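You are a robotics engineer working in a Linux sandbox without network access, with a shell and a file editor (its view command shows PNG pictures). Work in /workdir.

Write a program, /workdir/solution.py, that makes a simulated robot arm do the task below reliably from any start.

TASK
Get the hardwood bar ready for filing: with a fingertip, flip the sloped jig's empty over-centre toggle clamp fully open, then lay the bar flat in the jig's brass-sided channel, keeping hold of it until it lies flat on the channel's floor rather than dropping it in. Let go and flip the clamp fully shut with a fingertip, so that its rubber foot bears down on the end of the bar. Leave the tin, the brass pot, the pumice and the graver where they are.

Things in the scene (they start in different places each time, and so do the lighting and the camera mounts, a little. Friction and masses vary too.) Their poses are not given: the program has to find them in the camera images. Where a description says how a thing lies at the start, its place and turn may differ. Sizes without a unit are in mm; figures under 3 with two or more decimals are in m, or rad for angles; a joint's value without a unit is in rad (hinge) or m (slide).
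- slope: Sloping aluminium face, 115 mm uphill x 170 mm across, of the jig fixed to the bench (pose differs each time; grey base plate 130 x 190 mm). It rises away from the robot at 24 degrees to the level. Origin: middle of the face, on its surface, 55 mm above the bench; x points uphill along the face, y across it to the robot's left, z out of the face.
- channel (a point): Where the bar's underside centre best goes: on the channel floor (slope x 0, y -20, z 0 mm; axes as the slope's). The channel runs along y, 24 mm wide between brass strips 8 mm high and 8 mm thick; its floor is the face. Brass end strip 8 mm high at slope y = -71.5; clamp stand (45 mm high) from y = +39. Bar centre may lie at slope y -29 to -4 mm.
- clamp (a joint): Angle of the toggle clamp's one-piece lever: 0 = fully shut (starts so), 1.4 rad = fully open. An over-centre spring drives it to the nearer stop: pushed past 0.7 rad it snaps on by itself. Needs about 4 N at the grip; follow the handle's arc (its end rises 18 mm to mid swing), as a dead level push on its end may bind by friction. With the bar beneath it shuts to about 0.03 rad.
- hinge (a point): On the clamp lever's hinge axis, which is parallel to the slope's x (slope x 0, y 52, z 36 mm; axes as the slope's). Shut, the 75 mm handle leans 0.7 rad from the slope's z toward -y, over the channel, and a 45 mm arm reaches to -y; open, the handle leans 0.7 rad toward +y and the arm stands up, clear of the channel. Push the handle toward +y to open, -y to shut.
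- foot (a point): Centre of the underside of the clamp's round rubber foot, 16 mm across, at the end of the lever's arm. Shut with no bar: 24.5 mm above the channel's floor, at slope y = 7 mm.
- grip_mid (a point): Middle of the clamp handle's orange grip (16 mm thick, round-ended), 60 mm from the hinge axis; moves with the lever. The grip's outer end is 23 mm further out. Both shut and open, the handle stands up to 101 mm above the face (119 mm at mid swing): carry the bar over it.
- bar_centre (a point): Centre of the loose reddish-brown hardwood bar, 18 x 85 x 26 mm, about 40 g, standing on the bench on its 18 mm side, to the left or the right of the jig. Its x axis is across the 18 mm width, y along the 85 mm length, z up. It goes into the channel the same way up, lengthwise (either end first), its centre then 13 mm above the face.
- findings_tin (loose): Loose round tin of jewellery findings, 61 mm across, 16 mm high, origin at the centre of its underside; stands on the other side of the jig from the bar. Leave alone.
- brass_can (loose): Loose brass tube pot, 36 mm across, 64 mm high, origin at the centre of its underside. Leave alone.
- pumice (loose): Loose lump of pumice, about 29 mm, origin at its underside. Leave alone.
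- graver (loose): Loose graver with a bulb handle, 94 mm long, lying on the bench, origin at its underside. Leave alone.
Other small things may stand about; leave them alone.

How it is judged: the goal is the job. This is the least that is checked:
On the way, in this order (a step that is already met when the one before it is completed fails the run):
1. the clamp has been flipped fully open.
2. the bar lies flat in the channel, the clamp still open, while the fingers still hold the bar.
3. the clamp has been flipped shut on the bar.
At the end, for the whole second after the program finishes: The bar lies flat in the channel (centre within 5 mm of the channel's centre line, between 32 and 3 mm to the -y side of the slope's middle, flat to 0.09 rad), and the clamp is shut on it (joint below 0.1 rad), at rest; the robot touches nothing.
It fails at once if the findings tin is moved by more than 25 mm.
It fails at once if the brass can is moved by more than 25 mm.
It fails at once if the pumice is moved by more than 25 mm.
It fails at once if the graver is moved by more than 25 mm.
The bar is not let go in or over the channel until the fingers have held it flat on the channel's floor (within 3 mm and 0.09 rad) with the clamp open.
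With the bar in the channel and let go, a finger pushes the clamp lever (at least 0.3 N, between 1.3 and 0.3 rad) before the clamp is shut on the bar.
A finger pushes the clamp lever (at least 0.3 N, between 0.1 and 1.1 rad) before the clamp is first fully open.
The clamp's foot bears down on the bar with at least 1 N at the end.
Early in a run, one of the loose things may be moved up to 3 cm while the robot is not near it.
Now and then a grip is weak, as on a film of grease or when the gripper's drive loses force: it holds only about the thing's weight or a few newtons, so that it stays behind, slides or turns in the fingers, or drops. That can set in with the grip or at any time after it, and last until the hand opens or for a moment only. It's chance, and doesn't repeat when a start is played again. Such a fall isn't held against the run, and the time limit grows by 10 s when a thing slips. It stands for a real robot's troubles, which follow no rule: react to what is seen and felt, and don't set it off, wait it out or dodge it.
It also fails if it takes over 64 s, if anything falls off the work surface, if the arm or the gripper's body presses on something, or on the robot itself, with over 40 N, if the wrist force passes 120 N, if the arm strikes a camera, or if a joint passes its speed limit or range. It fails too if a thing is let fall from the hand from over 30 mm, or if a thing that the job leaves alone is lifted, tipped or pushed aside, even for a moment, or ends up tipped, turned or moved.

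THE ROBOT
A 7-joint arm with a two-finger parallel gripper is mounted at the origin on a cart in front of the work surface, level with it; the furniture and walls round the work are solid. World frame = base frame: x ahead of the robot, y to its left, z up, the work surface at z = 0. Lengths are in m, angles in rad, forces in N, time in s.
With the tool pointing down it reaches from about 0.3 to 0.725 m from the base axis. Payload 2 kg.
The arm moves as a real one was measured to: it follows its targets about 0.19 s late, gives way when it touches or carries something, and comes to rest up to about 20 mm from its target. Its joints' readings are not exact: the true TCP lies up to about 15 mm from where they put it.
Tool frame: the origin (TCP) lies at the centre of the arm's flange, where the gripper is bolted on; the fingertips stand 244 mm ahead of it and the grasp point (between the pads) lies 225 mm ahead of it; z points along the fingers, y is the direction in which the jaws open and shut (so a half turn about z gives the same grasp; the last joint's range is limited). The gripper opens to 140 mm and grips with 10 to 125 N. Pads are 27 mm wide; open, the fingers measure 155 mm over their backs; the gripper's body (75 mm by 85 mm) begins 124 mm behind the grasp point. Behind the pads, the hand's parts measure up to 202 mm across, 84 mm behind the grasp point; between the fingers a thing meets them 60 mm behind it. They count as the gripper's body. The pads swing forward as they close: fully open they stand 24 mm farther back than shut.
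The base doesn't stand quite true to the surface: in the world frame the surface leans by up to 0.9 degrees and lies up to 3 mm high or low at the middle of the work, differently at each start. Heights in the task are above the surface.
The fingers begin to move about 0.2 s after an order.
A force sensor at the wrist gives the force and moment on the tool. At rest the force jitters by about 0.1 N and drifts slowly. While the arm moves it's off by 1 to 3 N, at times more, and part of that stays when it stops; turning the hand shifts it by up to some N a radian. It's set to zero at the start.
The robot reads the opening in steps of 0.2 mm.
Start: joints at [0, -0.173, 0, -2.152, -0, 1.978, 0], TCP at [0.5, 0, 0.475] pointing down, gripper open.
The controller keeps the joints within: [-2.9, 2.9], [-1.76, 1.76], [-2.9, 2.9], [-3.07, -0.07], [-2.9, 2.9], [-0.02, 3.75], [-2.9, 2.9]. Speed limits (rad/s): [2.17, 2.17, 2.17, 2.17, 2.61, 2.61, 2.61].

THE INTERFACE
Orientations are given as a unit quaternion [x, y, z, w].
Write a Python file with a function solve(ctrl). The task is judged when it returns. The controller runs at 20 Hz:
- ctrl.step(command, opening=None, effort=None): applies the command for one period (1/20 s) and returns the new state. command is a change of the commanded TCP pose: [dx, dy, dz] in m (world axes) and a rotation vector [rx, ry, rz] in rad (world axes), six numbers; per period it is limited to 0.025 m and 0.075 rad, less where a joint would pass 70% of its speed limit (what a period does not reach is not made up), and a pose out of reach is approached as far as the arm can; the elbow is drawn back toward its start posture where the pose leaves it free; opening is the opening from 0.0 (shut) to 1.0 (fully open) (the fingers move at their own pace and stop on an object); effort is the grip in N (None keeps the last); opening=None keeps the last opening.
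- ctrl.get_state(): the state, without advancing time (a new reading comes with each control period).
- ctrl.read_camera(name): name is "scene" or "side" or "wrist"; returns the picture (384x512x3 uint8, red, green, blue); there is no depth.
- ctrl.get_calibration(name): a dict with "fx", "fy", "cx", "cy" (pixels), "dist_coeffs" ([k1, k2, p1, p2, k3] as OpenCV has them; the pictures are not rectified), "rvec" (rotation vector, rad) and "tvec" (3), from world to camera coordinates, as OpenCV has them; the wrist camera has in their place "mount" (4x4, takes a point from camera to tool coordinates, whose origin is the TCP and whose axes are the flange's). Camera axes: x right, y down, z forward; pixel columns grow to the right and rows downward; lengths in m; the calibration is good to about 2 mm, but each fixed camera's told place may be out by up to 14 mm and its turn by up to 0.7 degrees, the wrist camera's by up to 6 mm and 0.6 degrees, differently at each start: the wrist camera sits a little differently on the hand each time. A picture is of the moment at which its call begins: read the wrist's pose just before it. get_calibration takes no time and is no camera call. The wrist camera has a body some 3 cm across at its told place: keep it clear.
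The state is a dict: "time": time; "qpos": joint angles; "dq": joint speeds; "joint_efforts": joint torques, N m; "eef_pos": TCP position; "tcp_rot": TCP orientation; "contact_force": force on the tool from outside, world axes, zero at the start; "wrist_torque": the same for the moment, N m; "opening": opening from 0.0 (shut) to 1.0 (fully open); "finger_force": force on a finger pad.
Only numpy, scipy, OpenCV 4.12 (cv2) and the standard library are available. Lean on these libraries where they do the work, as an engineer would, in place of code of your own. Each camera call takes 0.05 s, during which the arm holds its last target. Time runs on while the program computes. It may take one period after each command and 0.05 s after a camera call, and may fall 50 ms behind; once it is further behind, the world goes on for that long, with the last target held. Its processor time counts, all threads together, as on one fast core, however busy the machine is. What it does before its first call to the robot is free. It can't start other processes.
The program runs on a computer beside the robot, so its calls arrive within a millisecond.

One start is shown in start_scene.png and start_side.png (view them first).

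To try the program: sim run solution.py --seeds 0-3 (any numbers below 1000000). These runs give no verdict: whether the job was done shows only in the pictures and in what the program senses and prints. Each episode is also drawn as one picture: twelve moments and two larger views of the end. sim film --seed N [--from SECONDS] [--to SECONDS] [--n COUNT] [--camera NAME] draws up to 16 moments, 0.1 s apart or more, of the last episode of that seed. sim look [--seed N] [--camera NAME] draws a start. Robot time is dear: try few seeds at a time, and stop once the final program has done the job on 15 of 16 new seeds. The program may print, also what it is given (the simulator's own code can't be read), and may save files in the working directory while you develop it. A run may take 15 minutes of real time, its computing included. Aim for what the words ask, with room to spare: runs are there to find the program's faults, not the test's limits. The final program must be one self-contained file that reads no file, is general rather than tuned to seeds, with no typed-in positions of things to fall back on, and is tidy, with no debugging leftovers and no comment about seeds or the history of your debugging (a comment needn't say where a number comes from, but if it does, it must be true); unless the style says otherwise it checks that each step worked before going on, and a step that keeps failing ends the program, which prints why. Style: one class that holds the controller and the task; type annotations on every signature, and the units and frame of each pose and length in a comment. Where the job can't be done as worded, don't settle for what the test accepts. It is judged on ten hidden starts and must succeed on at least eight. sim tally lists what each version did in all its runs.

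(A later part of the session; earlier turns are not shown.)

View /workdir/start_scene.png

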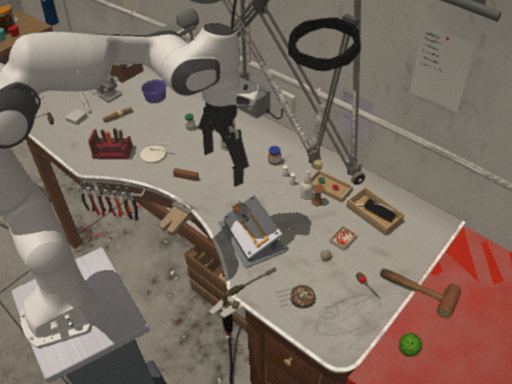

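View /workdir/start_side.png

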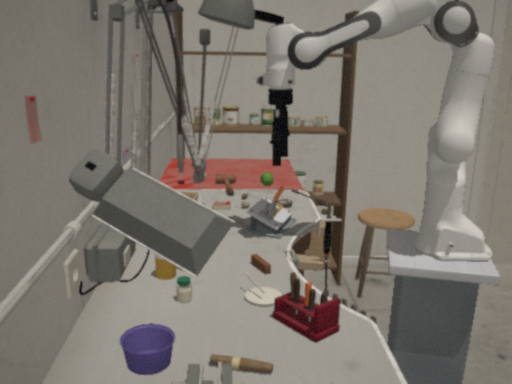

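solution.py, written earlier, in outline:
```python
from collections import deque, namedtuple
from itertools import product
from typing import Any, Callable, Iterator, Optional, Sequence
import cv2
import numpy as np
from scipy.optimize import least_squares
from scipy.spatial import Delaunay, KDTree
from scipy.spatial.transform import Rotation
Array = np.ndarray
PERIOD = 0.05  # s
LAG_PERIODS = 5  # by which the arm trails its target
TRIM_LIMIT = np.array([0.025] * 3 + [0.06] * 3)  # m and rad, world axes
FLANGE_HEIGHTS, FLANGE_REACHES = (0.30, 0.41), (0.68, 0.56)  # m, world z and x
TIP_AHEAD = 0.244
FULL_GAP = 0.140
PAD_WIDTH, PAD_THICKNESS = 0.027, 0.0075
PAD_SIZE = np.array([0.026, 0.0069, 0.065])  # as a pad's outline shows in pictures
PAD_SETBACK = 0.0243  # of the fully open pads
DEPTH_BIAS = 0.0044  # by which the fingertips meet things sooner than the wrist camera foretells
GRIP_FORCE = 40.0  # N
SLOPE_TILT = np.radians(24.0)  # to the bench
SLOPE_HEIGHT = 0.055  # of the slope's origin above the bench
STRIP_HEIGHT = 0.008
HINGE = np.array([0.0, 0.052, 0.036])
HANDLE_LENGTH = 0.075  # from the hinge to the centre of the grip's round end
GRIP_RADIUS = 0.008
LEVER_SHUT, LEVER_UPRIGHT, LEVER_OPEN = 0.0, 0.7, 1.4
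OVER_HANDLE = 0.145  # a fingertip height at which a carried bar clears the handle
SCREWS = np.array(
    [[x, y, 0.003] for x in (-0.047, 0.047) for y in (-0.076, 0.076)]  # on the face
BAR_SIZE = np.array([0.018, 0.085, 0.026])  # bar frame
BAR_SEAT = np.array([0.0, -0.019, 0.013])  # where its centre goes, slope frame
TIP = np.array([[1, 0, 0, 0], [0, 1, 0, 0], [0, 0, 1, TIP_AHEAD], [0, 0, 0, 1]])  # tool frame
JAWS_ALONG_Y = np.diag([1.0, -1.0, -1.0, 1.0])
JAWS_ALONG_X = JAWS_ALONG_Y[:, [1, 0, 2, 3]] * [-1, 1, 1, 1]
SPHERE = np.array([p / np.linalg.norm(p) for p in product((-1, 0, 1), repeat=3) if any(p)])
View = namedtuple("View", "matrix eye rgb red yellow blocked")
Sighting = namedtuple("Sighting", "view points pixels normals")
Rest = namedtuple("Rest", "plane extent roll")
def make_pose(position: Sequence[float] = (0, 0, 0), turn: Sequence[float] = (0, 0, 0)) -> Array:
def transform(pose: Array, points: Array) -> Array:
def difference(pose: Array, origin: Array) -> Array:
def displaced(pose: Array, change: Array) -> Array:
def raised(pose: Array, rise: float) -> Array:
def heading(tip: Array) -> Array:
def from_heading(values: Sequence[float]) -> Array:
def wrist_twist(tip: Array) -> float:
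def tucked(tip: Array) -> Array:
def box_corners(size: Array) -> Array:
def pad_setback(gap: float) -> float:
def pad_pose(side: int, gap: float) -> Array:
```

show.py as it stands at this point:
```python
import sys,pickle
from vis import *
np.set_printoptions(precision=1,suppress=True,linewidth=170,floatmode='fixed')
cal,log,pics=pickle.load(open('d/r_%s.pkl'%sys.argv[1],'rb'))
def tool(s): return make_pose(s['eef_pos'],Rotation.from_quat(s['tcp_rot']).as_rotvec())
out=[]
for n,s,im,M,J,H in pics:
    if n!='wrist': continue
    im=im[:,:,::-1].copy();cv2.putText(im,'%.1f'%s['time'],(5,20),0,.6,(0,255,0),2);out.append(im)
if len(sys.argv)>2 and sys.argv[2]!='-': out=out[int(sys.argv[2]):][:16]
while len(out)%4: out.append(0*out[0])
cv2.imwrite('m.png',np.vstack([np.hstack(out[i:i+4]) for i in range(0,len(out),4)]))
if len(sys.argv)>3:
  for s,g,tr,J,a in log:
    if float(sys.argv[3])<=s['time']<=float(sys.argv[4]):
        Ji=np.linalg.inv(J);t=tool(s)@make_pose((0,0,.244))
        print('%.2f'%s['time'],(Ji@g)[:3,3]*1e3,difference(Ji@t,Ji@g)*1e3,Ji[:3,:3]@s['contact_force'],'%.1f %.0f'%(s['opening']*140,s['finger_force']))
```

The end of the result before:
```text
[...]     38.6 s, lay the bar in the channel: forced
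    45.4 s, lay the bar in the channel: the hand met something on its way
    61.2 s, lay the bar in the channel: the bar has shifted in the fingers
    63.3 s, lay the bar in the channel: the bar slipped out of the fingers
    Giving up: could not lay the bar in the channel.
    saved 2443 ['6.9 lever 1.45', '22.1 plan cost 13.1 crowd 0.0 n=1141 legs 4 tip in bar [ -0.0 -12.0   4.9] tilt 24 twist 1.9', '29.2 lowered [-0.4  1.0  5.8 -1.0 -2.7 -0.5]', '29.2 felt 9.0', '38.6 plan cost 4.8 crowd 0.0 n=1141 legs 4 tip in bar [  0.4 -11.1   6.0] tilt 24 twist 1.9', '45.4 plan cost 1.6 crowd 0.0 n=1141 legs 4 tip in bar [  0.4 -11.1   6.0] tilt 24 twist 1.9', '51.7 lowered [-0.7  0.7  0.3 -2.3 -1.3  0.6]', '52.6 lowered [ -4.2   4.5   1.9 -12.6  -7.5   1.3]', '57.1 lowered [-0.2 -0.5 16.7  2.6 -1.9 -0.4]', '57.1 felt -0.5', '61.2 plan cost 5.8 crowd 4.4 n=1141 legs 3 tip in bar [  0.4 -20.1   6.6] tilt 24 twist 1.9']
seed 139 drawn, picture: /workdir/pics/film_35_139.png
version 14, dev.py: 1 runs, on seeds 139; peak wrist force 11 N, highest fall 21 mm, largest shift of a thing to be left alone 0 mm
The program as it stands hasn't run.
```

```bash
cd /workdir && cat d/l_2443.txt; python3 show.py 2443 3
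```

View /workdir/m.png

```text
1.1 jig 0.009 [  1.2   0.2  11.5   2.8   6.4 -15.6]
1.1 > flip_clamp
6.9 jig 0.003 [-0.3  0.6  0.2 -0.7 -1.5 -1.1]
6.9 lever 1.45
6.9 > find_bar
10.8 bar 0.55 [ 454.4 -195.7   20.4] [ 0.3 -5.4 -3.6 -0.0  0.2 48.4]
18.7 > find_bar
22.1 bar 0.86 [ 452.3 -218.9   21.8] [-1.0 15.1 -2.2  0.2  0.4 48.0]
22.1 > pick_up
22.1 plan cost 13.1 crowd 0.0 n=1141 legs 4 tip in bar [ -0.0 -12.0   4.9] tilt 24 twist 1.9
27.1 bar 0.96 [ 457.8 -211.9   13.3] [-4.9 -7.5 -8.5 -0.1  0.1 13.0]
28.3 > lower
29.2 lowered [-0.4  1.0  5.8 -1.0 -2.7 -0.5]
29.2 felt 9.0
30.8 > close_on
31.3 gap 15.3 41
31.3 bar 0.93 [ 457.4 -210.8   22.7] [-0.5 -0.5 -0.3 -1.2  0.3  4.0]
33.1 bar 0.95 [ 426.3 -190.6  173.2] [ 0.3  0.5  1.6 14.6  1.6  2.2]
37.1 jig 0.003 [-4.2 -5.0 -3.4 -0.4 -1.4  1.1]
37.1 bar 0.91 [489.8 -71.1 198.8] [ 0.2  0.5  1.7 18.2  1.5  2.5]
38.6 jig 0.003 [-0.4  1.4  1.9  0.3 -1.2 -0.1]
38.6 bar 0.95 [528.7 -77.6 102.0] [-0.1  0.5  2.1  3.0  0.6  0.8]
38.6 > put_back
38.6 plan cost 4.8 crowd 0.0 n=1141 legs 4 tip in bar [  0.4 -11.1   6.0] tilt 24 twist 1.9
45.4 > put_back
45.4 plan cost 1.6 crowd 0.0 n=1141 legs 4 tip in bar [  0.4 -11.1   6.0] tilt 24 twist 1.9
49.3 > lower
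51.7 lowered [-0.7  0.7  0.3 -2.3 -1.3  0.6]
51.7 > lower
52.6 lowered [ -4.2   4.5   1.9 -12.6  -7.5   1.3]
52.6 > let_go
54.4 bar 0.86 [ 456.8 -225.1   22.6] [-5.0  5.7  0.7 -0.0  0.3  0.3]
55.5 > lower
57.1 lowered [-0.2 -0.5 16.7  2.6 -1.9 -0.4]
57.1 felt -0.5
58.8 > close_on
59.3 gap 23.3 35
59.3 bar 0.53 [ 455.0 -233.1   22.5] [-0.0  8.3 -0.1  0.6 -0.0 -0.3]
61.2 bar 0.61 [ 427.7 -191.3  170.6] [-0.6 -7.8 -0.3 37.8 -0.2  3.0]
61.2 > put_back
61.2 plan cost 5.8 crowd 4.4 n=1141 legs 3 tip in bar [  0.4 -20.1   6.6] tilt 24 twist 1.9
```

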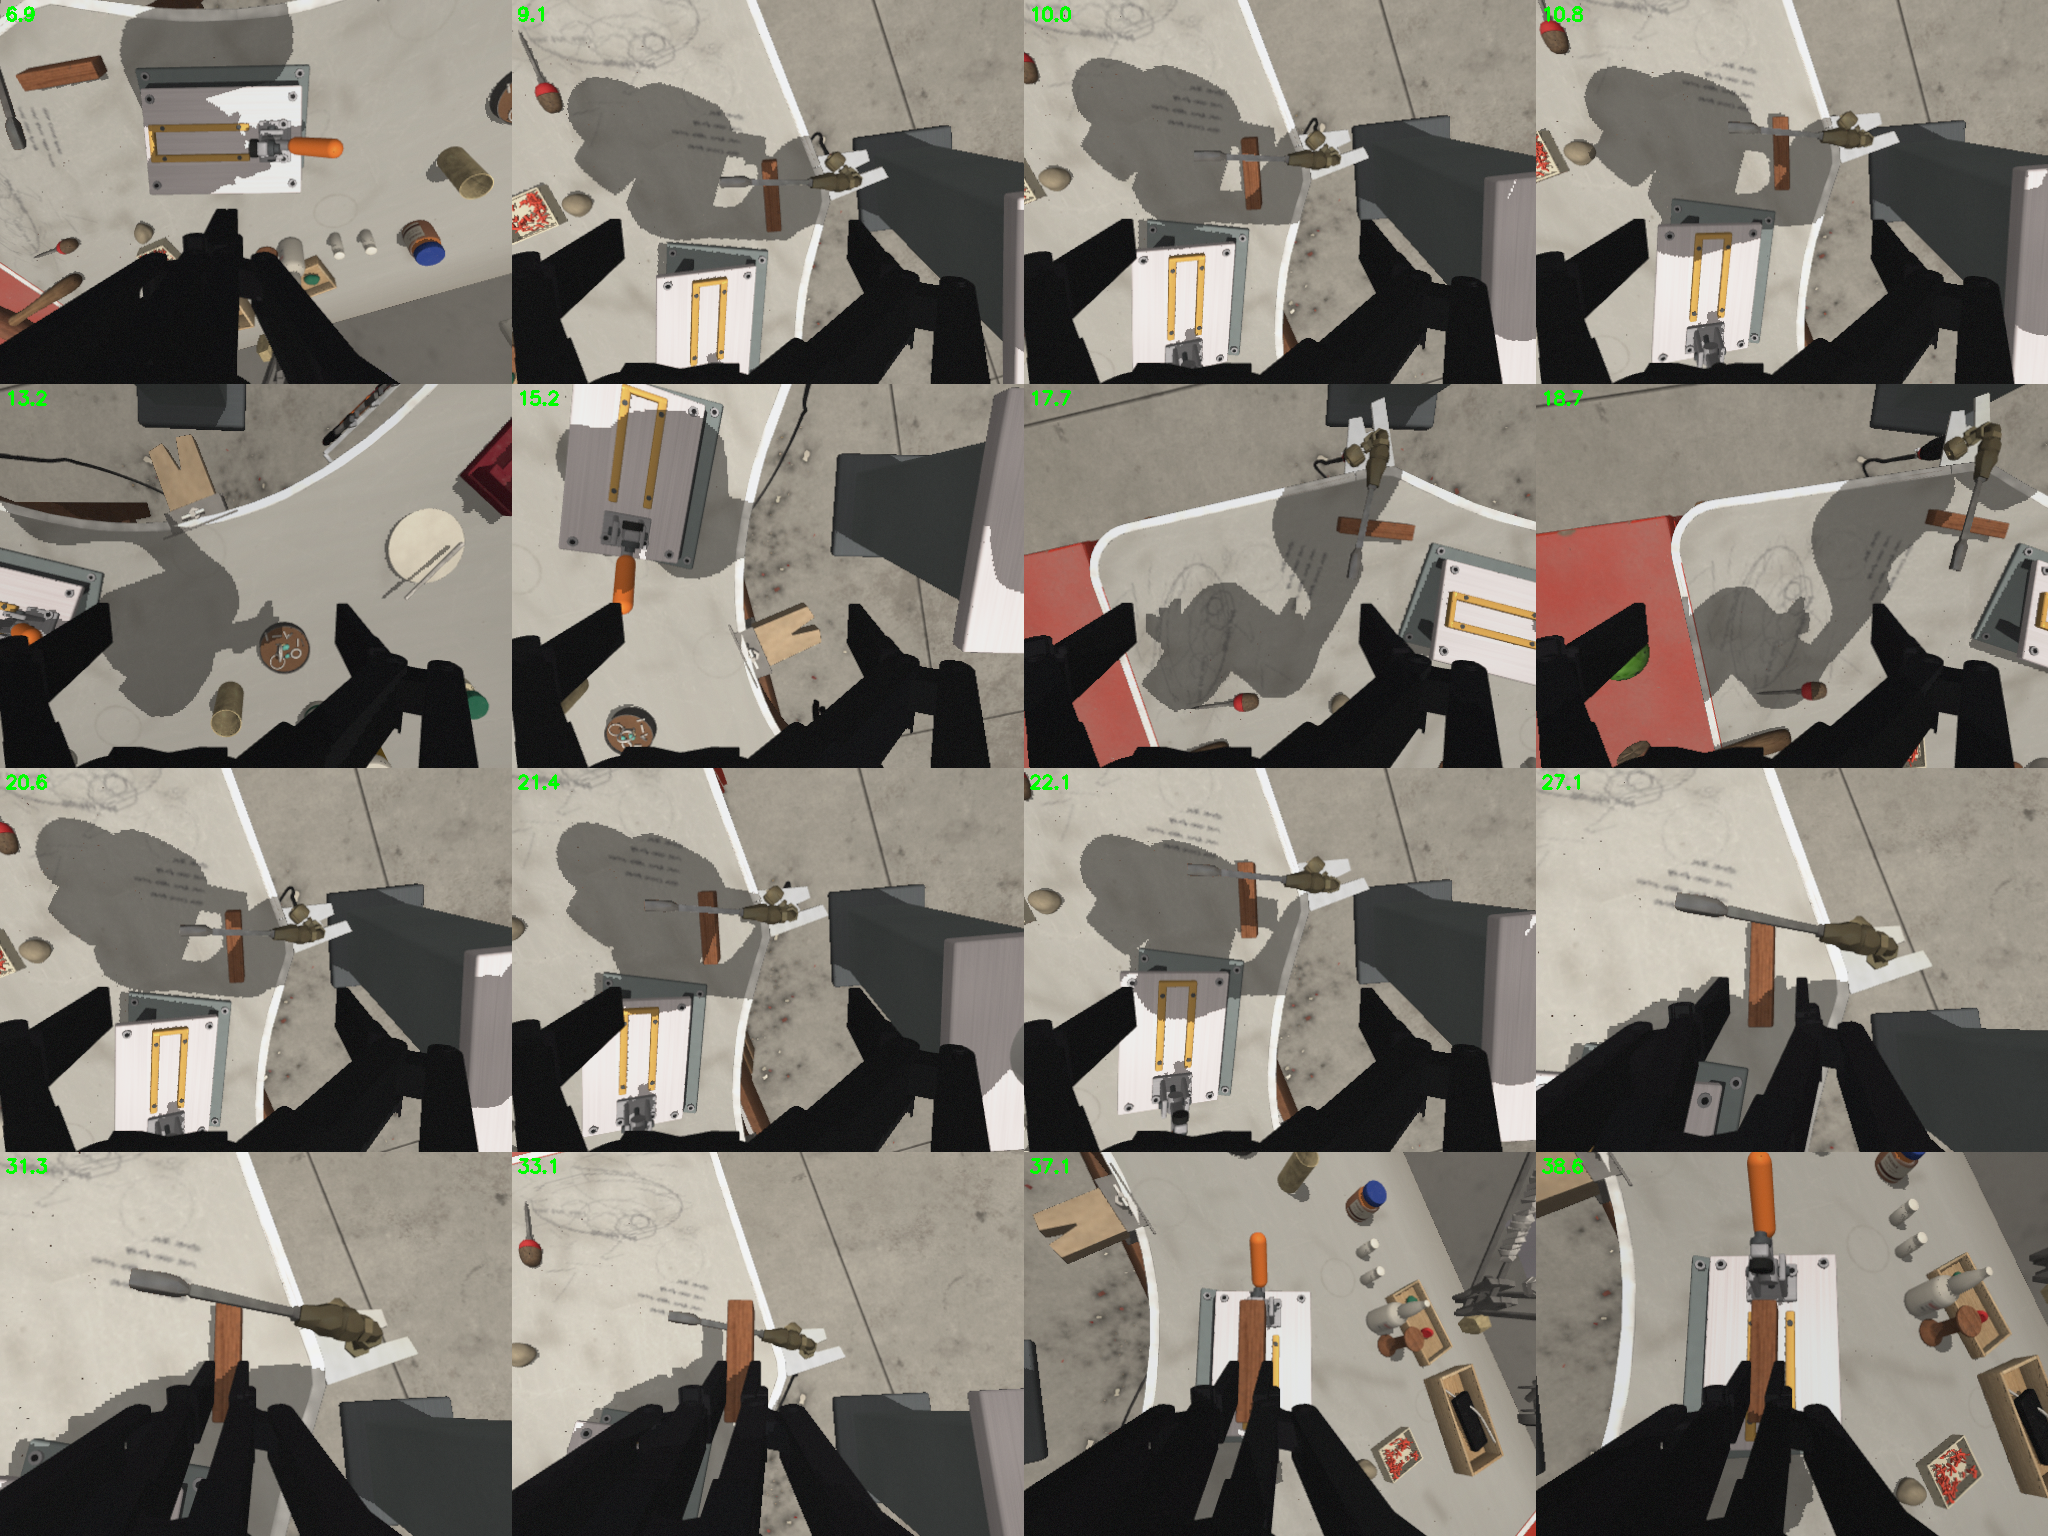

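```bash
cd /workdir && cat > tr.py <<'EOF'
import pickle,sys,numpy as np
from solution import *
np.set_printoptions(precision=1,suppress=True,linewidth=170,floatmode='fixed')
cal,log,pics=pickle.load(open('d/r_%s.pkl'%sys.argv[1],'rb'))
for s,g,tr,J,a in log[::int(sys.argv[4])]:
    if float(sys.argv[2])<s['time']<float(sys.argv[3]):
        t=make_pose(s['eef_pos'],Rotation.from_quat(s['tcp_rot']).as_rotvec())@TIP
        print('%.1f'%s['time'],t[:3,3]*1e3,t[:3,2].round(2),difference(t,g)*1e3,np.array(s['contact_force']),'%.0f %.0f'%(s['opening']*140,s['finger_force']))
EOF
python3 tr.py 2443 42.5 54 4; grep -v plan d/l_7459.txt | sed -n 5,100p;  python3 show.py 7459 10
```

View /workdir/m.png

```text
42.6 [ 428.3 -165.9  188.4] [ 0.0 -0.3 -0.9] [  -1.3   -5.5   -7.4   61.8  -82.4 -120.3] [-1.2 -0.7 -1.1] 15 41
42.8 [ 425.2 -169.8  187.4] [ 0.0 -0.3 -0.9] [ -2.2  -6.3  -8.1  52.3 -65.2 -85.2] [-0.9  0.0 -0.8] 15 41
43.0 [ 423.0 -172.7  186.7] [-0.0 -0.4 -0.9] [ -3.0  -7.4  -8.7  43.2 -42.4 -45.7] [-1.1 -0.4 -0.5] 15 41
43.2 [ 422.1 -173.8  186.1] [-0.0 -0.4 -0.9] [ -3.6  -8.1  -9.2  34.5 -16.0  -2.8] [-0.5 -0.7 -0.5] 15 41
43.4 [ 422.3 -172.7  186.5] [-0.0 -0.4 -0.9] [-3.4 -7.0 -8.8 29.7 -4.9 13.7] [-1.1 -0.5 -0.9] 15 41
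43.6 [ 423.0 -170.3  188.3] [-0.0 -0.4 -0.9] [-2.7 -4.6 -7.0 25.1 -0.6 19.4] [-1.2 -1.4 -0.3] 15 41
43.8 [ 424.1 -167.4  191.3] [-0.0 -0.4 -0.9] [-1.6 -1.7 -0.4 18.3  5.3 26.4] [-0.6 -0.5 -0.4] 15 41
44.0 [ 423.6 -167.4  189.1] [-0.0 -0.4 -0.9] [-2.1 -1.7 11.5 18.0 11.0 27.0] [-1.0 -0.3 -0.3] 15 41
44.2 [ 421.1 -170.6  178.4] [-0.1 -0.4 -0.9] [-4.6 -4.9 22.5 18.1 28.1 26.9] [-0.4 -0.4  0.1] 15 41
44.4 [ 420.8 -172.9  156.4] [-0.1 -0.4 -0.9] [-4.9 -7.2 26.0 20.6 35.3 35.7] [-0.3 -1.3 -0.3] 15 41
44.6 [ 420.0 -174.3  129.6] [-0.1 -0.4 -0.9] [-5.7 -8.6 25.3 20.4 37.5 37.9] [-0.9 -1.6 -0.5] 15 42
44.8 [ 419.4 -175.2  103.4] [-0.1 -0.4 -0.9] [-6.4 -9.5 22.0 19.1 38.2 38.9] [-0.6 -0.6 -0.5] 15 42
45.0 [ 421.1 -172.7   83.0] [-0.1 -0.4 -0.9] [  4.2  -3.9 -15.9   0.2  -2.6   3.1] [-0.4  0.4 -1.2] 15 41
45.2 [ 419.2 -173.4   81.0] [-0.1 -0.4 -0.9] [  2.3  -4.5 -17.9   6.7   7.7  12.5] [-1.0  1.8 -1.0] 15 42
45.4 [ 420.2 -173.5   83.2] [-0.1 -0.4 -0.9] [  3.3  -4.6 -15.7   7.9   5.1  16.5] [-1.2  1.6 -1.2] 15 42
45.6 [ 420.5 -173.4   84.1] [-0.1 -0.4 -0.9] [  1.9  -5.1 -33.9  12.5  10.9  23.8] [-0.9  1.1 -2.3] 15 41
45.8 [ 420.7 -176.3  103.4] [-0.1 -0.4 -0.9] [ -1.5  -9.3 -53.9  14.3  22.1  26.0] [-0.6 -0.4 -1.8] 15 41
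46.0 [ 425.5 -179.3  149.0] [-0.0 -0.4 -0.9] [  0.3 -13.5 -41.0   5.2  15.9  19.2] [-0.6 -1.5 -0.5] 15 41
46.2 [ 428.2 -177.2  188.2] [-0.0 -0.4 -0.9] [  2.5 -11.5  -7.0  -5.2  -4.7   9.5] [-0.7 -0.4  1.6] 15 41
46.4 [ 426.9 -174.4  197.2] [-0.0 -0.4 -0.9] [ 1.2 -8.7  1.9 -7.6 -9.6  7.1] [-0.5 -0.8 -0.7] 15 41
46.6 [ 425.7 -172.5  196.6] [-0.0 -0.4 -0.9] [-0.0 -6.8  4.9 -5.4 -5.7  6.0] [-0.9 -0.3 -0.8] 15 41
46.8 [ 424.4 -172.2  193.8] [-0.0 -0.4 -0.9] [-1.3 -6.5 16.3 -4.4  0.2  6.2] [-0.9 -0.1  0.5] 15 41
47.0 [ 420.8 -169.8  179.0] [-0.1 -0.4 -0.9] [-4.9 -4.1 23.1  3.9 18.0 12.5] [-0.7 -0.3  0.2] 15 41
47.2 [ 420.3 -168.6  154.4] [-0.1 -0.4 -0.9] [-5.4 -2.9 24.1 16.7 27.4 26.4] [-0.4 -0.1 -0.5] 15 41
47.4 [ 420.1 -171.0  127.3] [-0.1 -0.4 -0.9] [-5.6 -5.3 23.0 16.8 30.6 31.3] [-0.9 -1.1 -0.8] 15 41
47.6 [ 419.9 -172.3  100.6] [-0.1 -0.4 -0.9] [-5.8 -6.6 19.2 14.8 31.8 32.8] [-0.7 -1.0 -0.7] 15 41
47.8 [ 420.0 -172.8   77.4] [-0.1 -0.4 -0.9] [-5.7 -7.1 12.3 13.7 32.9 33.5] [-1.1 -0.0 -0.4] 15 41
48.0 [ 420.4 -172.5   60.7] [-0.1 -0.4 -0.9] [-5.4 -6.8  1.9 13.8 34.5 33.8] [-1.3 -0.5 -1.0] 15 41
48.2 [ 420.4 -173.2   53.4] [-0.1 -0.4 -0.9] [-17.1   4.3  -5.4  14.8  34.8  31.9] [-0.7  0.2 -0.4] 15 41
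48.4 [ 428.4 -181.5   55.4] [-0.1 -0.4 -0.9] [-24.6  11.5  -3.5  11.7  22.2  24.8] [-0.9 -0.8 -0.7] 15 41
48.6 [ 443.3 -194.5   58.0] [-0.0 -0.4 -0.9] [-10.7  -0.5  -0.8   7.3   9.3   9.7] [-0.5 -0.7 -0.4] 15 41
48.8 [ 448.4 -196.9   55.7] [-0.0 -0.4 -0.9] [-5.6 -2.9 -3.1  8.1 10.3  7.3] [-0.9 -0.8 -0.6] 15 41
49.0 [ 450.3 -197.4   55.7] [-0.0 -0.4 -0.9] [-3.7 -3.4 -3.2  7.4  9.6  8.2] [-0.9 -0.3 -0.8] 15 41
49.2 [ 452.7 -197.9   57.2] [-0.0 -0.4 -0.9] [-1.3 -3.9 -1.6  5.0  4.3  6.0] [-0.9 -0.4 -0.9] 15 41
49.4 [ 454.7 -195.9   57.9] [-0.0 -0.4 -0.9] [ 0.7 -1.6 -0.1  3.4 -0.9  3.7] [-1.1 -0.9 -0.5] 15 41
49.6 [ 455.7 -194.2   57.8] [-0.0 -0.4 -0.9] [ 1.8  1.6  3.1  1.3 -3.6  2.7] [-1.3 -0.4 -0.4] 15 41
49.8 [ 454.6 -195.1   55.8] [-0.0 -0.4 -0.9] [ 0.9  2.2  4.4 -1.4 -1.0  0.7] [-0.7 -0.6 -0.3] 15 41
50.0 [ 452.9 -197.2   52.6] [-0.0 -0.4 -0.9] [-0.7  1.5  4.5 -3.1  3.2 -1.5] [-0.8 -0.8 -0.4] 15 41
50.2 [ 452.8 -199.1   48.9] [-0.0 -0.4 -0.9] [-0.7  1.1  4.1 -2.5  3.0 -1.7] [-0.8 -0.9 -0.1] 15 41
50.4 [ 453.0 -200.6   45.2] [-0.0 -0.4 -0.9] [-0.3  1.1  3.7 -1.5  1.9 -1.3] [-0.9 -0.4 -0.5] 15 41
50.6 [ 453.2 -201.9   41.8] [-0.0 -0.4 -0.9] [ 0.0  1.2  3.5 -0.9  1.0 -0.7] [-0.8 -0.2 -0.5] 15 41
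50.8 [ 453.3 -203.3   38.4] [-0.0 -0.4 -0.9] [ 0.2  1.4  3.4 -0.5  0.4 -0.4] [-0.7 -0.4 -0.3] 15 41
51.0 [ 453.2 -204.7   35.2] [-0.0 -0.4 -0.9] [ 0.2  1.4  3.4 -0.3  0.1 -0.2] [-1.0 -0.8 -0.2] 15 41
51.2 [ 452.9 -206.1   31.9] [-0.0 -0.4 -0.9] [ 0.1  1.5  3.4 -0.2 -0.0 -0.2] [-0.5 -0.4 -0.2] 15 41
51.4 [ 452.6 -207.5   28.5] [-0.0 -0.4 -0.9] [-0.1  1.6  3.4 -0.0 -0.0 -0.1] [-0.4 -0.4 -0.5] 15 41
51.6 [ 453.3 -208.7   27.8] [-0.0 -0.4 -0.9] [ 0.6 -0.0  1.9 -1.4 -2.2  0.3] [-1.0 -0.5  0.6] 15 42
51.8 [ 453.4 -208.7   27.8] [-0.0 -0.4 -0.9] [ 0.7  0.7  3.5 -1.7 -2.2  0.5] [-0.9 -0.4  0.4] 15 42
52.0 [ 453.8 -209.3   27.7] [-0.0 -0.4 -0.9] [ 1.3  1.6  6.7 -2.5 -3.6  1.1] [-1.1  0.3  2.9] 15 42
52.2 [ 454.8 -210.5   27.7] [-0.0 -0.4 -0.9] [ 2.4  1.8 10.0 -4.6 -6.6  2.3] [-1.7  1.0  5.8] 15 42
52.4 [ 456.0 -212.1   27.6] [-0.0 -0.4 -0.9] [ 3.7  1.7 13.2 -7.2 -9.7  3.4] [-1.8  2.0  9.5] 15 42
52.6 [ 456.8 -212.9   27.7] [-0.0 -0.4 -0.9] [  4.2  -3.5   3.4  -8.5 -11.3   3.9] [-1.6  0.1  6.0] 15 42
52.8 [ 457.1 -212.8   27.8] [-0.0 -0.4 -0.9] [  4.4  -3.4   3.5  -8.7 -11.5   4.3] [-1.6 -0.6  3.7] 15 42
53.0 [ 456.7 -212.0   26.7] [-0.0 -0.4 -0.9] [ 4.0 -2.6  2.4 -8.3 -9.3  5.7] [-0.5 -0.3  0.0] 41 0
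53.2 [ 456.7 -211.0   25.9] [-0.0 -0.4 -0.9] [  3.4  -8.0 -12.8  -8.0  -7.7   7.7] [-0.8 -0.7 -0.4] 41 0
53.4 [ 461.5 -205.2   30.3] [-0.0 -0.4 -0.9] [  7.5 -10.7 -27.4  -2.4 -17.6   1.4] [-0.5 -0.2 -0.6] 41 0
53.6 [ 465.2 -198.2   46.6] [-0.0 -0.4 -0.9] [ 11.2  -4.2 -12.3  -6.2 -28.5 -12.1] [-0.4  0.1 -0.1] 41 0
53.8 [ 465.6 -197.1   55.2] [-0.0 -0.4 -0.9] [ 11.6  -3.1  -3.7 -10.0 -31.0 -13.6] [-0.9 -0.1  0.2] 41 0
54.0 [ 461.9 -197.2   55.7] [-0.0 -0.4 -0.9] [  7.9  -3.2  -3.1  -6.9 -17.9 -11.5] [-0.6 -0.6 -0.1] 41 0
8.4 > find_bar
11.6 bar 0.93 [569.4 170.3  21.4] [ 0.3 -0.6 -0.9 -0.0  0.3 52.8]
11.6 > pick_up
14.6 bar 0.94 [567.0 174.1  23.3] [4.4 1.1 1.9 0.0 0.3 2.0]
15.6 > lower
17.0 lowered [ 0.1 -0.1 14.4 -0.4  0.5  1.4]
17.0 felt 0.4
18.4 > close_on
18.8 gap 15.5 42
18.8 bar 0.96 [567.2 173.2  25.8] [-0.2 -0.8  0.2 -0.1  0.3 -0.9]
19.5 > find_bar
22.9 bar 0.93 [576.2 167.8  20.3] [  0.0  -1.4  -2.0  -0.0   0.2 -56.0]
22.9 bar 0.68 [573.8 167.8  28.0] [ -9.6   1.8   1.1  -0.0   0.1 -94.2]
22.9 bar 0.93 [575.0 167.5  22.9] [   0.1    1.2    2.5 -103.0   18.3   -1.1]
22.9 bar 0.68 [573.5 167.7  28.8] [ -0.8   0.2  -0.0 -69.3  -1.2  -8.0]
22.9 > pick_up
26.1 bar 0.94 [573.4 170.6  24.0] [ 3.6  1.7  3.7  0.0  0.4 -1.2]
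27.0 > lower
28.3 lowered [ 0.0  1.8 15.1 -0.3  0.6  2.7]
28.3 felt -0.2
29.7 > close_on
30.2 gap 15.5 42
30.2 bar 0.96 [573.3 170.7  26.0] [-0.1 -0.9  0.2 -0.0  0.4  0.3]
31.5 INJECT [580.9 173.2 162.8]
31.6 bar 0.96 [580.0 172.8 179.5] [-0.0 -0.1  0.4  6.4  0.9 -0.8]
32.1 > find_bar
34.6 bar 0.94 [602.3 113.5  17.9] [  0.4  -0.5   0.1  -0.2  -0.2 -36.0]
34.6 bar 0.79 [604.0 113.5  12.8] [  1.2  -3.2  -9.6  -0.0   0.1 -88.4]
34.6 bar 0.96 [601.9 113.5  20.2] [ -2.3   0.3  -0.2 -15.7 -59.9  69.7]
34.6 bar 0.94 [602.3 113.7  16.3] [  -0.8    1.5    3.5 -200.8  310.2   37.9]
34.6 > pick_up
41.4 bar 0.96 [599.9 116.0  19.8] [-2.0  3.3  1.0 -1.0  0.1 29.0]
42.4 > lower
43.6 lowered [ 1.2 -1.2 13.8  0.8 -0.0 -0.6]
43.6 felt -0.2
45.4 > close_on
45.9 gap 23.0 42
47.3 > put_back
50.6 > lower
52.8 lowered [ 0.4 -0.1 -2.6  0.2  1.1 -0.1]
52.8 > lower
53.7 lowered [ 0.3 -0.2 -2.4 -0.2  1.8 -0.1]
53.7 > let_go
54.1 > find_bar
57.8 bar 0.90 [571.7 167.1  27.6] [ -9.3   0.5   0.7  -1.1   0.0 205.1]
57.8 bar 0.74 [573.8 167.3  12.9] [-0.2 -2.4 -9.4 -0.0  0.0 23.6]
57.8 bar 0.96 [573.0 166.9  21.6] [  5.6  -2.4  -0.6 -49.5  27.0 -71.9]
57.8 bar 0.95 [573.6 167.2  15.3] [  -0.0    0.2    2.4 -246.5 -358.0  -44.6]
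57.8 > pick_up
62.1 bar 0.96 [571.4 169.1  22.0] [ -0.3   0.9   2.6   0.1   0.2 -21.6]
64.5 > close_on
65.0 gap 22.8 40
66.4 > put_back
69.1 > lower
71.1 lowered [ 0.8 -0.0 -9.5 -0.2  2.3 -0.6]
71.1 > lower
72.3 lowered [ 1.9 -0.2 -6.9  0.2  6.4 -0.4]
72.3 > let_go
72.6 > find_bar
```

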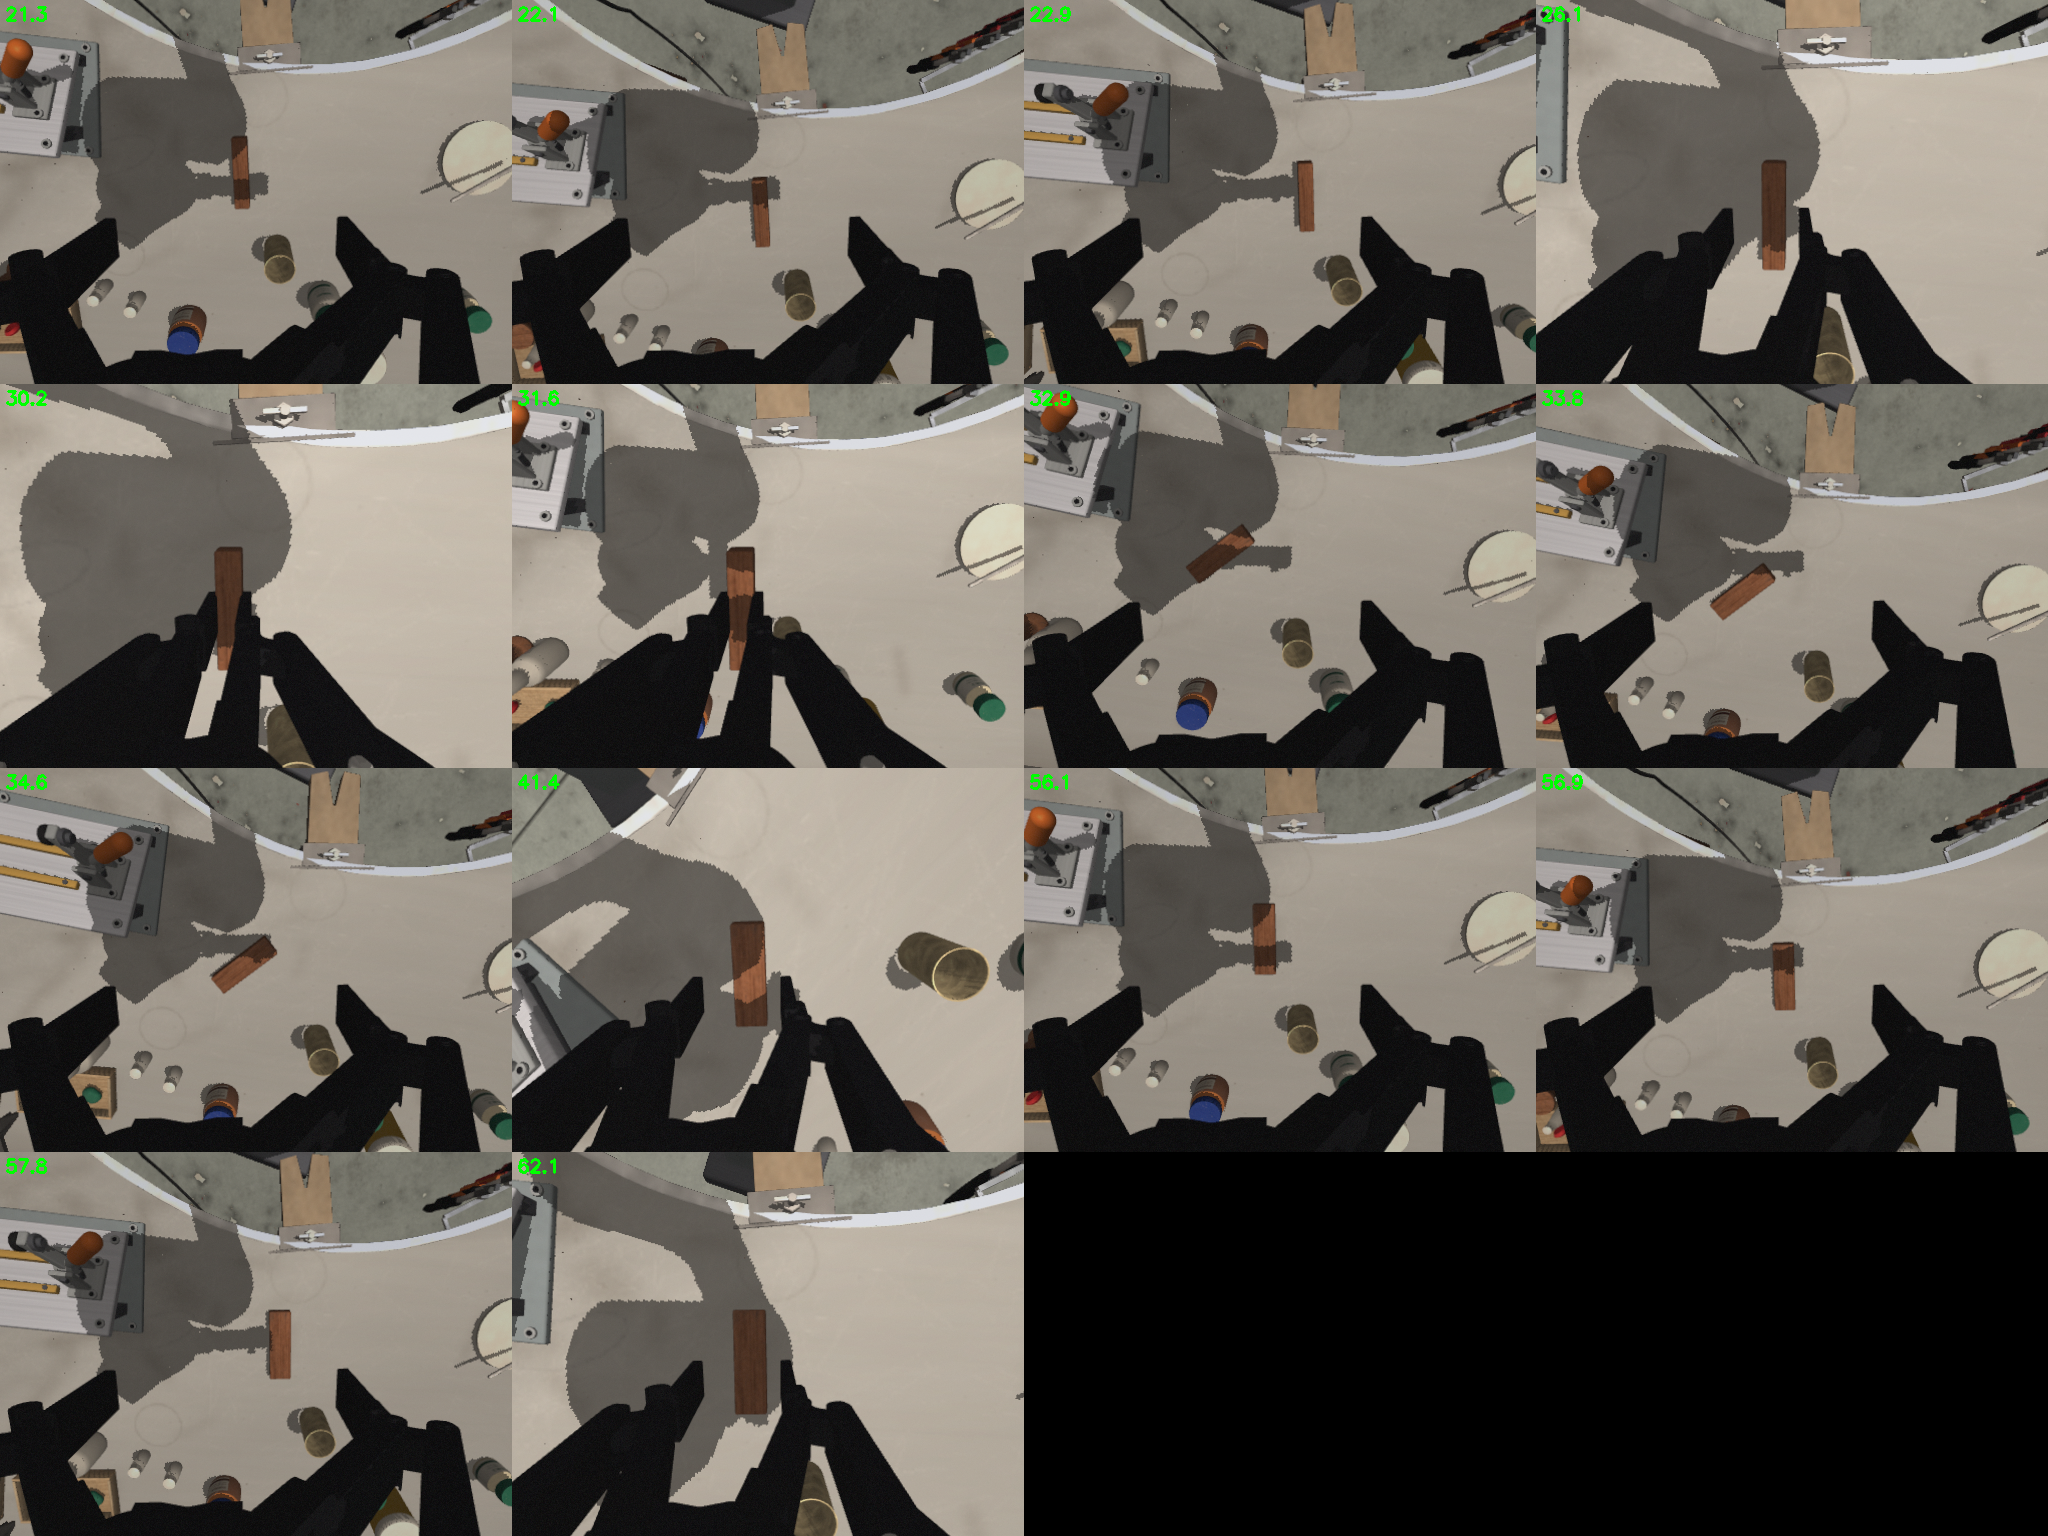

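```bash
cd /workdir && python3 tr.py 7459 17 19.6 1; python3 tr.py 5214 17 18 1
```

```text
17.0 [567.1 174.2   8.9] [ 0.0 -0.0 -1.0] [ 0.1  0.1  0.7 -0.4 -0.7 -1.3] [-0.9  0.2  4.2] 46 2
17.1 [567.1 174.3   8.9] [ 0.0 -0.0 -1.0] [ 0.1  0.1 -2.4 -0.5 -0.7 -1.2] [-1.1  0.1  3.9] 46 2
17.1 [567.1 174.2   8.9] [ 0.0 -0.0 -1.0] [ 0.1  0.1 -6.4 -0.6 -0.7 -1.2] [-1.0  0.2  3.9] 46 2
17.2 [567.1 174.2   8.9] [ 0.0 -0.0 -1.0] [  0.1   0.1 -10.5  -0.7  -0.8  -1.1] [-1.0  0.1  3.2] 46 2
17.2 [567.2 174.3   9.0] [ 0.0 -0.0 -1.0] [  0.2   0.2 -13.5  -0.7  -1.0  -1.1] [-0.6  0.0  0.9] 46 0
17.3 [567.2 174.3   9.1] [ 0.0 -0.0 -1.0] [  0.2   0.1 -14.6  -0.7  -1.2  -1.1] [ 0.2  0.5 -0.4] 46 0
17.3 [567.5 174.3   9.6] [ 0.0 -0.0 -1.0] [  0.5   0.2 -14.1  -0.5  -2.0  -1.1] [ 0.1  0.2 -0.6] 46 0
17.4 [568.0 174.4  10.5] [ 0.0 -0.0 -1.0] [  1.0   0.3 -13.2  -0.2  -3.4  -1.2] [ 0.5  0.2 -0.3] 46 0
17.4 [568.5 174.5  11.5] [ 0.0 -0.0 -1.0] [  1.5   0.4 -12.2   0.2  -5.2  -1.3] [0.4 0.5 0.2] 46 0
17.5 [569.1 174.6  12.6] [ 0.0  0.0 -1.0] [  2.1   0.5 -11.1   0.7  -7.0  -1.3] [0.2 0.2 0.2] 46 0
17.5 [569.6 174.7  13.6] [ 0.0  0.0 -1.0] [  2.6   0.6 -10.1   1.0  -8.5  -1.3] [ 0.5 -0.3 -0.2] 46 0
17.6 [570.1 174.8  14.4] [ 0.0  0.0 -1.0] [ 3.0  0.7 -9.3  1.3 -9.9 -1.3] [ 0.2 -0.4 -0.3] 46 0
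17.6 [570.4 174.9  15.0] [ 0.0  0.0 -1.0] [  3.4   0.7  -8.7   1.5 -10.9  -1.3] [ 0.5 -0.1 -0.5] 46 0
17.7 [570.7 174.9  15.6] [ 0.0  0.0 -1.0] [  3.6   0.8  -8.2   1.7 -11.8  -1.3] [-0.1 -0.2 -0.2] 46 0
17.7 [570.9 175.0  16.1] [ 0.0  0.0 -1.0] [  3.9   0.9  -7.6   1.9 -12.7  -1.3] [ 0.2 -0.1 -0.4] 46 0
17.8 [571.3 175.1  16.7] [ 0.0  0.0 -1.0] [  4.2   1.0  -7.0   2.2 -13.7  -1.2] [ 0.0  0.2 -0.3] 46 0
17.8 [571.6 175.2  17.4] [ 0.0  0.0 -1.0] [  4.6   1.1  -6.3   2.4 -14.8  -1.2] [-0.0  0.3 -0.0] 46 0
17.9 [572.0 175.3  18.2] [ 0.0  0.0 -1.0] [  5.0   1.2  -5.5   2.7 -16.0  -1.2] [ 0.2  0.8 -0.1] 46 0
17.9 [572.1 175.3  19.0] [ 0.0  0.0 -1.0] [  5.1   1.2  -4.7   2.8 -16.5  -1.2] [0.1 0.5 0.1] 46 0
18.0 [571.9 175.2  19.8] [ 0.0  0.0 -1.0] [  4.8   1.1  -4.0   2.6 -16.0  -1.2] [ 0.2  0.6 -0.0] 46 0
18.0 [571.4 175.1  20.5] [ 0.0  0.0 -1.0] [  4.4   1.0  -3.2   2.2 -15.0  -1.2] [-0.1  0.5 -0.1] 46 0
18.1 [570.9 174.9  21.3] [ 0.0  0.0 -1.0] [  3.9   0.8  -2.4   1.7 -13.6  -1.2] [-0.1  0.3  0.0] 46 0
18.1 [570.3 174.7  22.0] [ 0.0  0.0 -1.0] [  3.3   0.5  -1.7   1.1 -12.1  -1.2] [ 0.2  0.5 -0.0] 46 0
18.2 [569.7 174.4  22.6] [ 0.0 -0.0 -1.0] [  2.7   0.3  -1.1   0.5 -10.5  -1.2] [0.6 0.5 0.1] 46 0
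18.2 [569.1 174.2  23.1] [ 0.0 -0.0 -1.0] [ 2.1  0.1 -0.6 -0.0 -8.9 -1.2] [0.3 0.1 0.0] 46 0
18.3 [568.6 174.0  23.6] [ 0.0 -0.0 -1.0] [ 1.5 -0.1 -0.1 -0.5 -7.5 -1.3] [0.4 0.3 0.2] 46 0
18.3 [568.1 173.8  23.9] [ 0.0 -0.0 -1.0] [ 1.0 -0.3  0.2 -1.0 -6.2 -1.3] [ 0.2  0.2 -0.0] 46 0
18.4 [567.6 173.7  24.1] [ 0.0 -0.0 -1.0] [ 0.6 -0.4  0.4 -1.4 -5.0 -1.3] [0.3 0.0 0.2] 46 0
18.4 [567.2 173.5  24.3] [ 0.0 -0.0 -1.0] [ 0.2 -0.6  0.5 -1.8 -4.0 -1.3] [0.3 0.2 0.3] 46 0
18.5 [566.9 173.4  24.3] [ 0.0 -0.0 -1.0] [-0.1 -0.7  0.6 -2.1 -3.1 -1.4] [ 0.3 -0.1  0.1] 46 0
18.5 [566.7 173.3  24.3] [ 0.0 -0.0 -1.0] [-0.3 -0.8  0.6 -2.3 -2.5 -1.4] [ 0.5 -0.2  0.2] 46 0
18.6 [566.6 173.3  24.2] [ 0.0 -0.0 -1.0] [-0.4 -0.8  0.5 -2.4 -2.1 -1.4] [0.5 0.2 0.3] 46 0
18.6 [566.5 173.2  24.2] [ 0.0 -0.0 -1.0] [-0.5 -0.9  0.5 -2.5 -1.9 -1.4] [0.4 0.2 0.3] 36 0
18.7 [566.5 173.2  24.2] [ 0.0 -0.0 -1.0] [-0.5 -0.9  0.5 -2.6 -1.8 -1.4] [0.3 0.0 0.3] 24 0
18.7 [566.6 173.2  24.8] [ 0.0 -0.0 -1.0] [-0.4 -0.9  1.1 -2.7 -2.0 -1.4] [0.8 0.2 0.7] 16 42
18.8 [566.8 173.3  25.8] [ 0.0 -0.0 -1.0] [-0.2 -0.9  2.1 -2.6 -2.7 -1.4] [ 0.3 -0.1  0.1] 16 42
18.8 [566.8 173.2  26.1] [ 0.0 -0.0 -1.0] [-0.2 -0.9  2.4 -2.6 -2.8 -1.4] [ 0.3 -0.1  0.1] 16 42
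18.9 [566.6 173.2  26.0] [ 0.0 -0.0 -1.0] [-0.5 -0.8  0.9 -2.9 -2.3 -1.3] [ 0.4  0.1 -0.5] 16 42
19.0 [566.5 173.1  26.0] [ 0.0 -0.0 -1.0] [-0.9 -0.4 -2.7 -3.1 -2.0 -1.0] [ 0.5  0.1 -0.1] 16 42
19.0 [566.5 173.1  26.0] [ 0.0 -0.0 -1.0] [-1.3  0.1 -7.8 -3.3 -1.8 -0.8] [ 0.5  0.4 -0.3] 16 42
19.1 [566.3 172.9  26.1] [ 0.0 -0.0 -1.0] [ -1.9   0.7 -13.5  -3.6  -1.2  -0.6] [ 0.1  0.6 -0.9] 16 42
19.1 [566.1 172.5  26.9] [ 0.0 -0.0 -1.0] [ -2.6   1.0 -18.5  -4.2   0.1  -0.6] [-0.0  0.5 -1.1] 16 42
19.2 [566.1 172.1  28.8] [-0.0 -0.0 -1.0] [ -3.0   1.1 -21.6  -5.0   1.4  -0.9] [-0.2  0.0 -1.4] 16 42
19.2 [566.5 171.5  32.1] [-0.0 -0.0 -1.0] [ -2.9   1.0 -22.0  -5.8   2.3  -1.5] [-0.0  0.3 -1.4] 16 42
19.3 [567.2 171.0  36.5] [-0.0 -0.0 -1.0] [ -2.3   0.6 -18.9  -6.4   2.4  -2.5] [-0.1  0.1 -1.3] 16 31
19.3 [568.1 170.5  41.6] [-0.0 -0.0 -1.0] [ -1.4   0.1 -15.0  -6.7   2.0  -3.5] [ 0.5  0.4 -0.8] 18 5
19.4 [569.1 170.1  46.8] [ 0.0 -0.0 -1.0] [ -0.4  -0.2 -13.0  -6.7   1.2  -4.4] [ 0.3  0.3 -0.5] 18 2
19.4 [570.0 169.9  51.4] [ 0.0 -0.0 -1.0] [  0.5  -0.4 -13.5  -6.3   0.2  -5.0] [0.2 0.0 0.1] 18 2
19.5 [570.6 169.8  55.2] [ 0.0 -0.0 -1.0] [  1.1  -0.5 -16.4  -5.8  -0.2  -5.4] [ 0.4 -0.6 -0.4] 11 0
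19.5 [570.9 169.9  58.4] [ 0.0 -0.0 -1.0] [  1.4  -0.5 -21.2  -5.4   0.2  -5.5] [ 0.4 -0.0 -0.2] 0 0
19.6 [571.0 169.8  61.8] [ 0.0 -0.0 -1.0] [ 0.2 -0.0  2.2  0.2 -1.0 -0.1] [-0.0 -0.2 -0.9] 0 0
17.1 [521.4 182.1  22.9] [ 0.0 -0.0 -1.0] [ 1.2 -0.1  0.0 -0.5 -6.5 -1.1] [-0.5 -0.9 -0.0] 46 0
17.1 [521.0 181.9  23.2] [ 0.0 -0.0 -1.0] [ 0.7 -0.3  0.3 -0.9 -5.4 -1.1] [-0.5 -0.9  0.1] 46 0
17.1 [520.6 181.7  23.5] [ 0.0 -0.0 -1.0] [ 0.4 -0.5  0.6 -1.3 -4.4 -1.1] [-0.2 -1.0  0.2] 46 0
17.2 [520.3 181.6  23.6] [ 0.0 -0.0 -1.0] [ 0.0 -0.6  0.7 -1.6 -3.5 -1.1] [-0.5 -0.7  0.1] 46 0
17.2 [520.1 181.5  23.6] [ 0.0 -0.0 -1.0] [-0.2 -0.7  0.7 -1.9 -2.9 -1.2] [-0.3 -0.6  0.2] 46 0
17.3 [519.9 181.5  23.6] [ 0.0 -0.0 -1.0] [-0.3 -0.8  0.7 -2.0 -2.6 -1.2] [-0.3 -0.6  0.1] 46 0
17.4 [519.9 181.4  23.5] [ 0.0 -0.0 -1.0] [-0.4 -0.8  0.7 -2.1 -2.3 -1.2] [-0.5 -0.5 -0.2] 36 0
17.4 [519.8 181.4  23.5] [ 0.0 -0.0 -1.0] [-0.4 -0.8  0.6 -2.2 -2.2 -1.2] [-0.6 -0.5  0.0] 24 0
17.4 [520.0 181.4  24.2] [ 0.0 -0.0 -1.0] [-0.3 -0.8  1.3 -2.2 -2.4 -1.2] [ 0.0 -0.5  0.1] 16 42
17.5 [520.2 181.4  25.1] [ 0.0 -0.0 -1.0] [-0.1 -0.8  2.2 -2.1 -3.1 -1.2] [-0.2 -0.6 -0.2] 16 42
17.6 [520.2 181.4  25.3] [ 0.0 -0.0 -1.0] [-0.1 -0.8  2.4 -2.1 -3.2 -1.2] [-0.4 -0.6 -0.4] 16 42
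17.6 [519.9 181.3  25.2] [ 0.0 -0.0 -1.0] [-0.4 -0.8  1.0 -2.4 -2.4 -1.3] [-0.7 -0.6 -1.2] 16 42
17.7 [519.8 181.3  25.2] [ 0.0 -0.0 -1.0] [-0.6 -0.5 -2.4 -2.6 -2.2 -1.5] [-0.5 -0.7 -1.2] 16 42
17.8 [519.7 181.2  25.1] [ 0.0 -0.0 -1.0] [-1.0 -0.1 -7.2 -2.7 -2.0 -2.0] [-0.2 -0.5 -1.3] 16 42
17.8 [519.5 181.1  25.2] [ 0.0 -0.0 -1.0] [ -1.5   0.2 -12.5  -3.0  -1.4  -2.5] [-0.4 -0.6 -1.5] 16 42
17.9 [519.2 180.8  25.8] [-0.0 -0.0 -1.0] [ -2.1   0.4 -17.4  -3.7  -0.0  -3.3] [-0.7 -0.9 -1.9] 16 42
17.9 [519.0 180.4  27.5] [-0.0 -0.0 -1.0] [ -2.5   0.5 -20.4  -4.4   1.5  -4.1] [-0.4 -1.1 -2.1] 16 42
17.9 [519.1 180.1  30.4] [-0.0 -0.0 -1.0] [ -2.5   0.4 -20.9  -5.1   2.6  -4.9] [-0.2 -0.9 -1.6] 16 42
```

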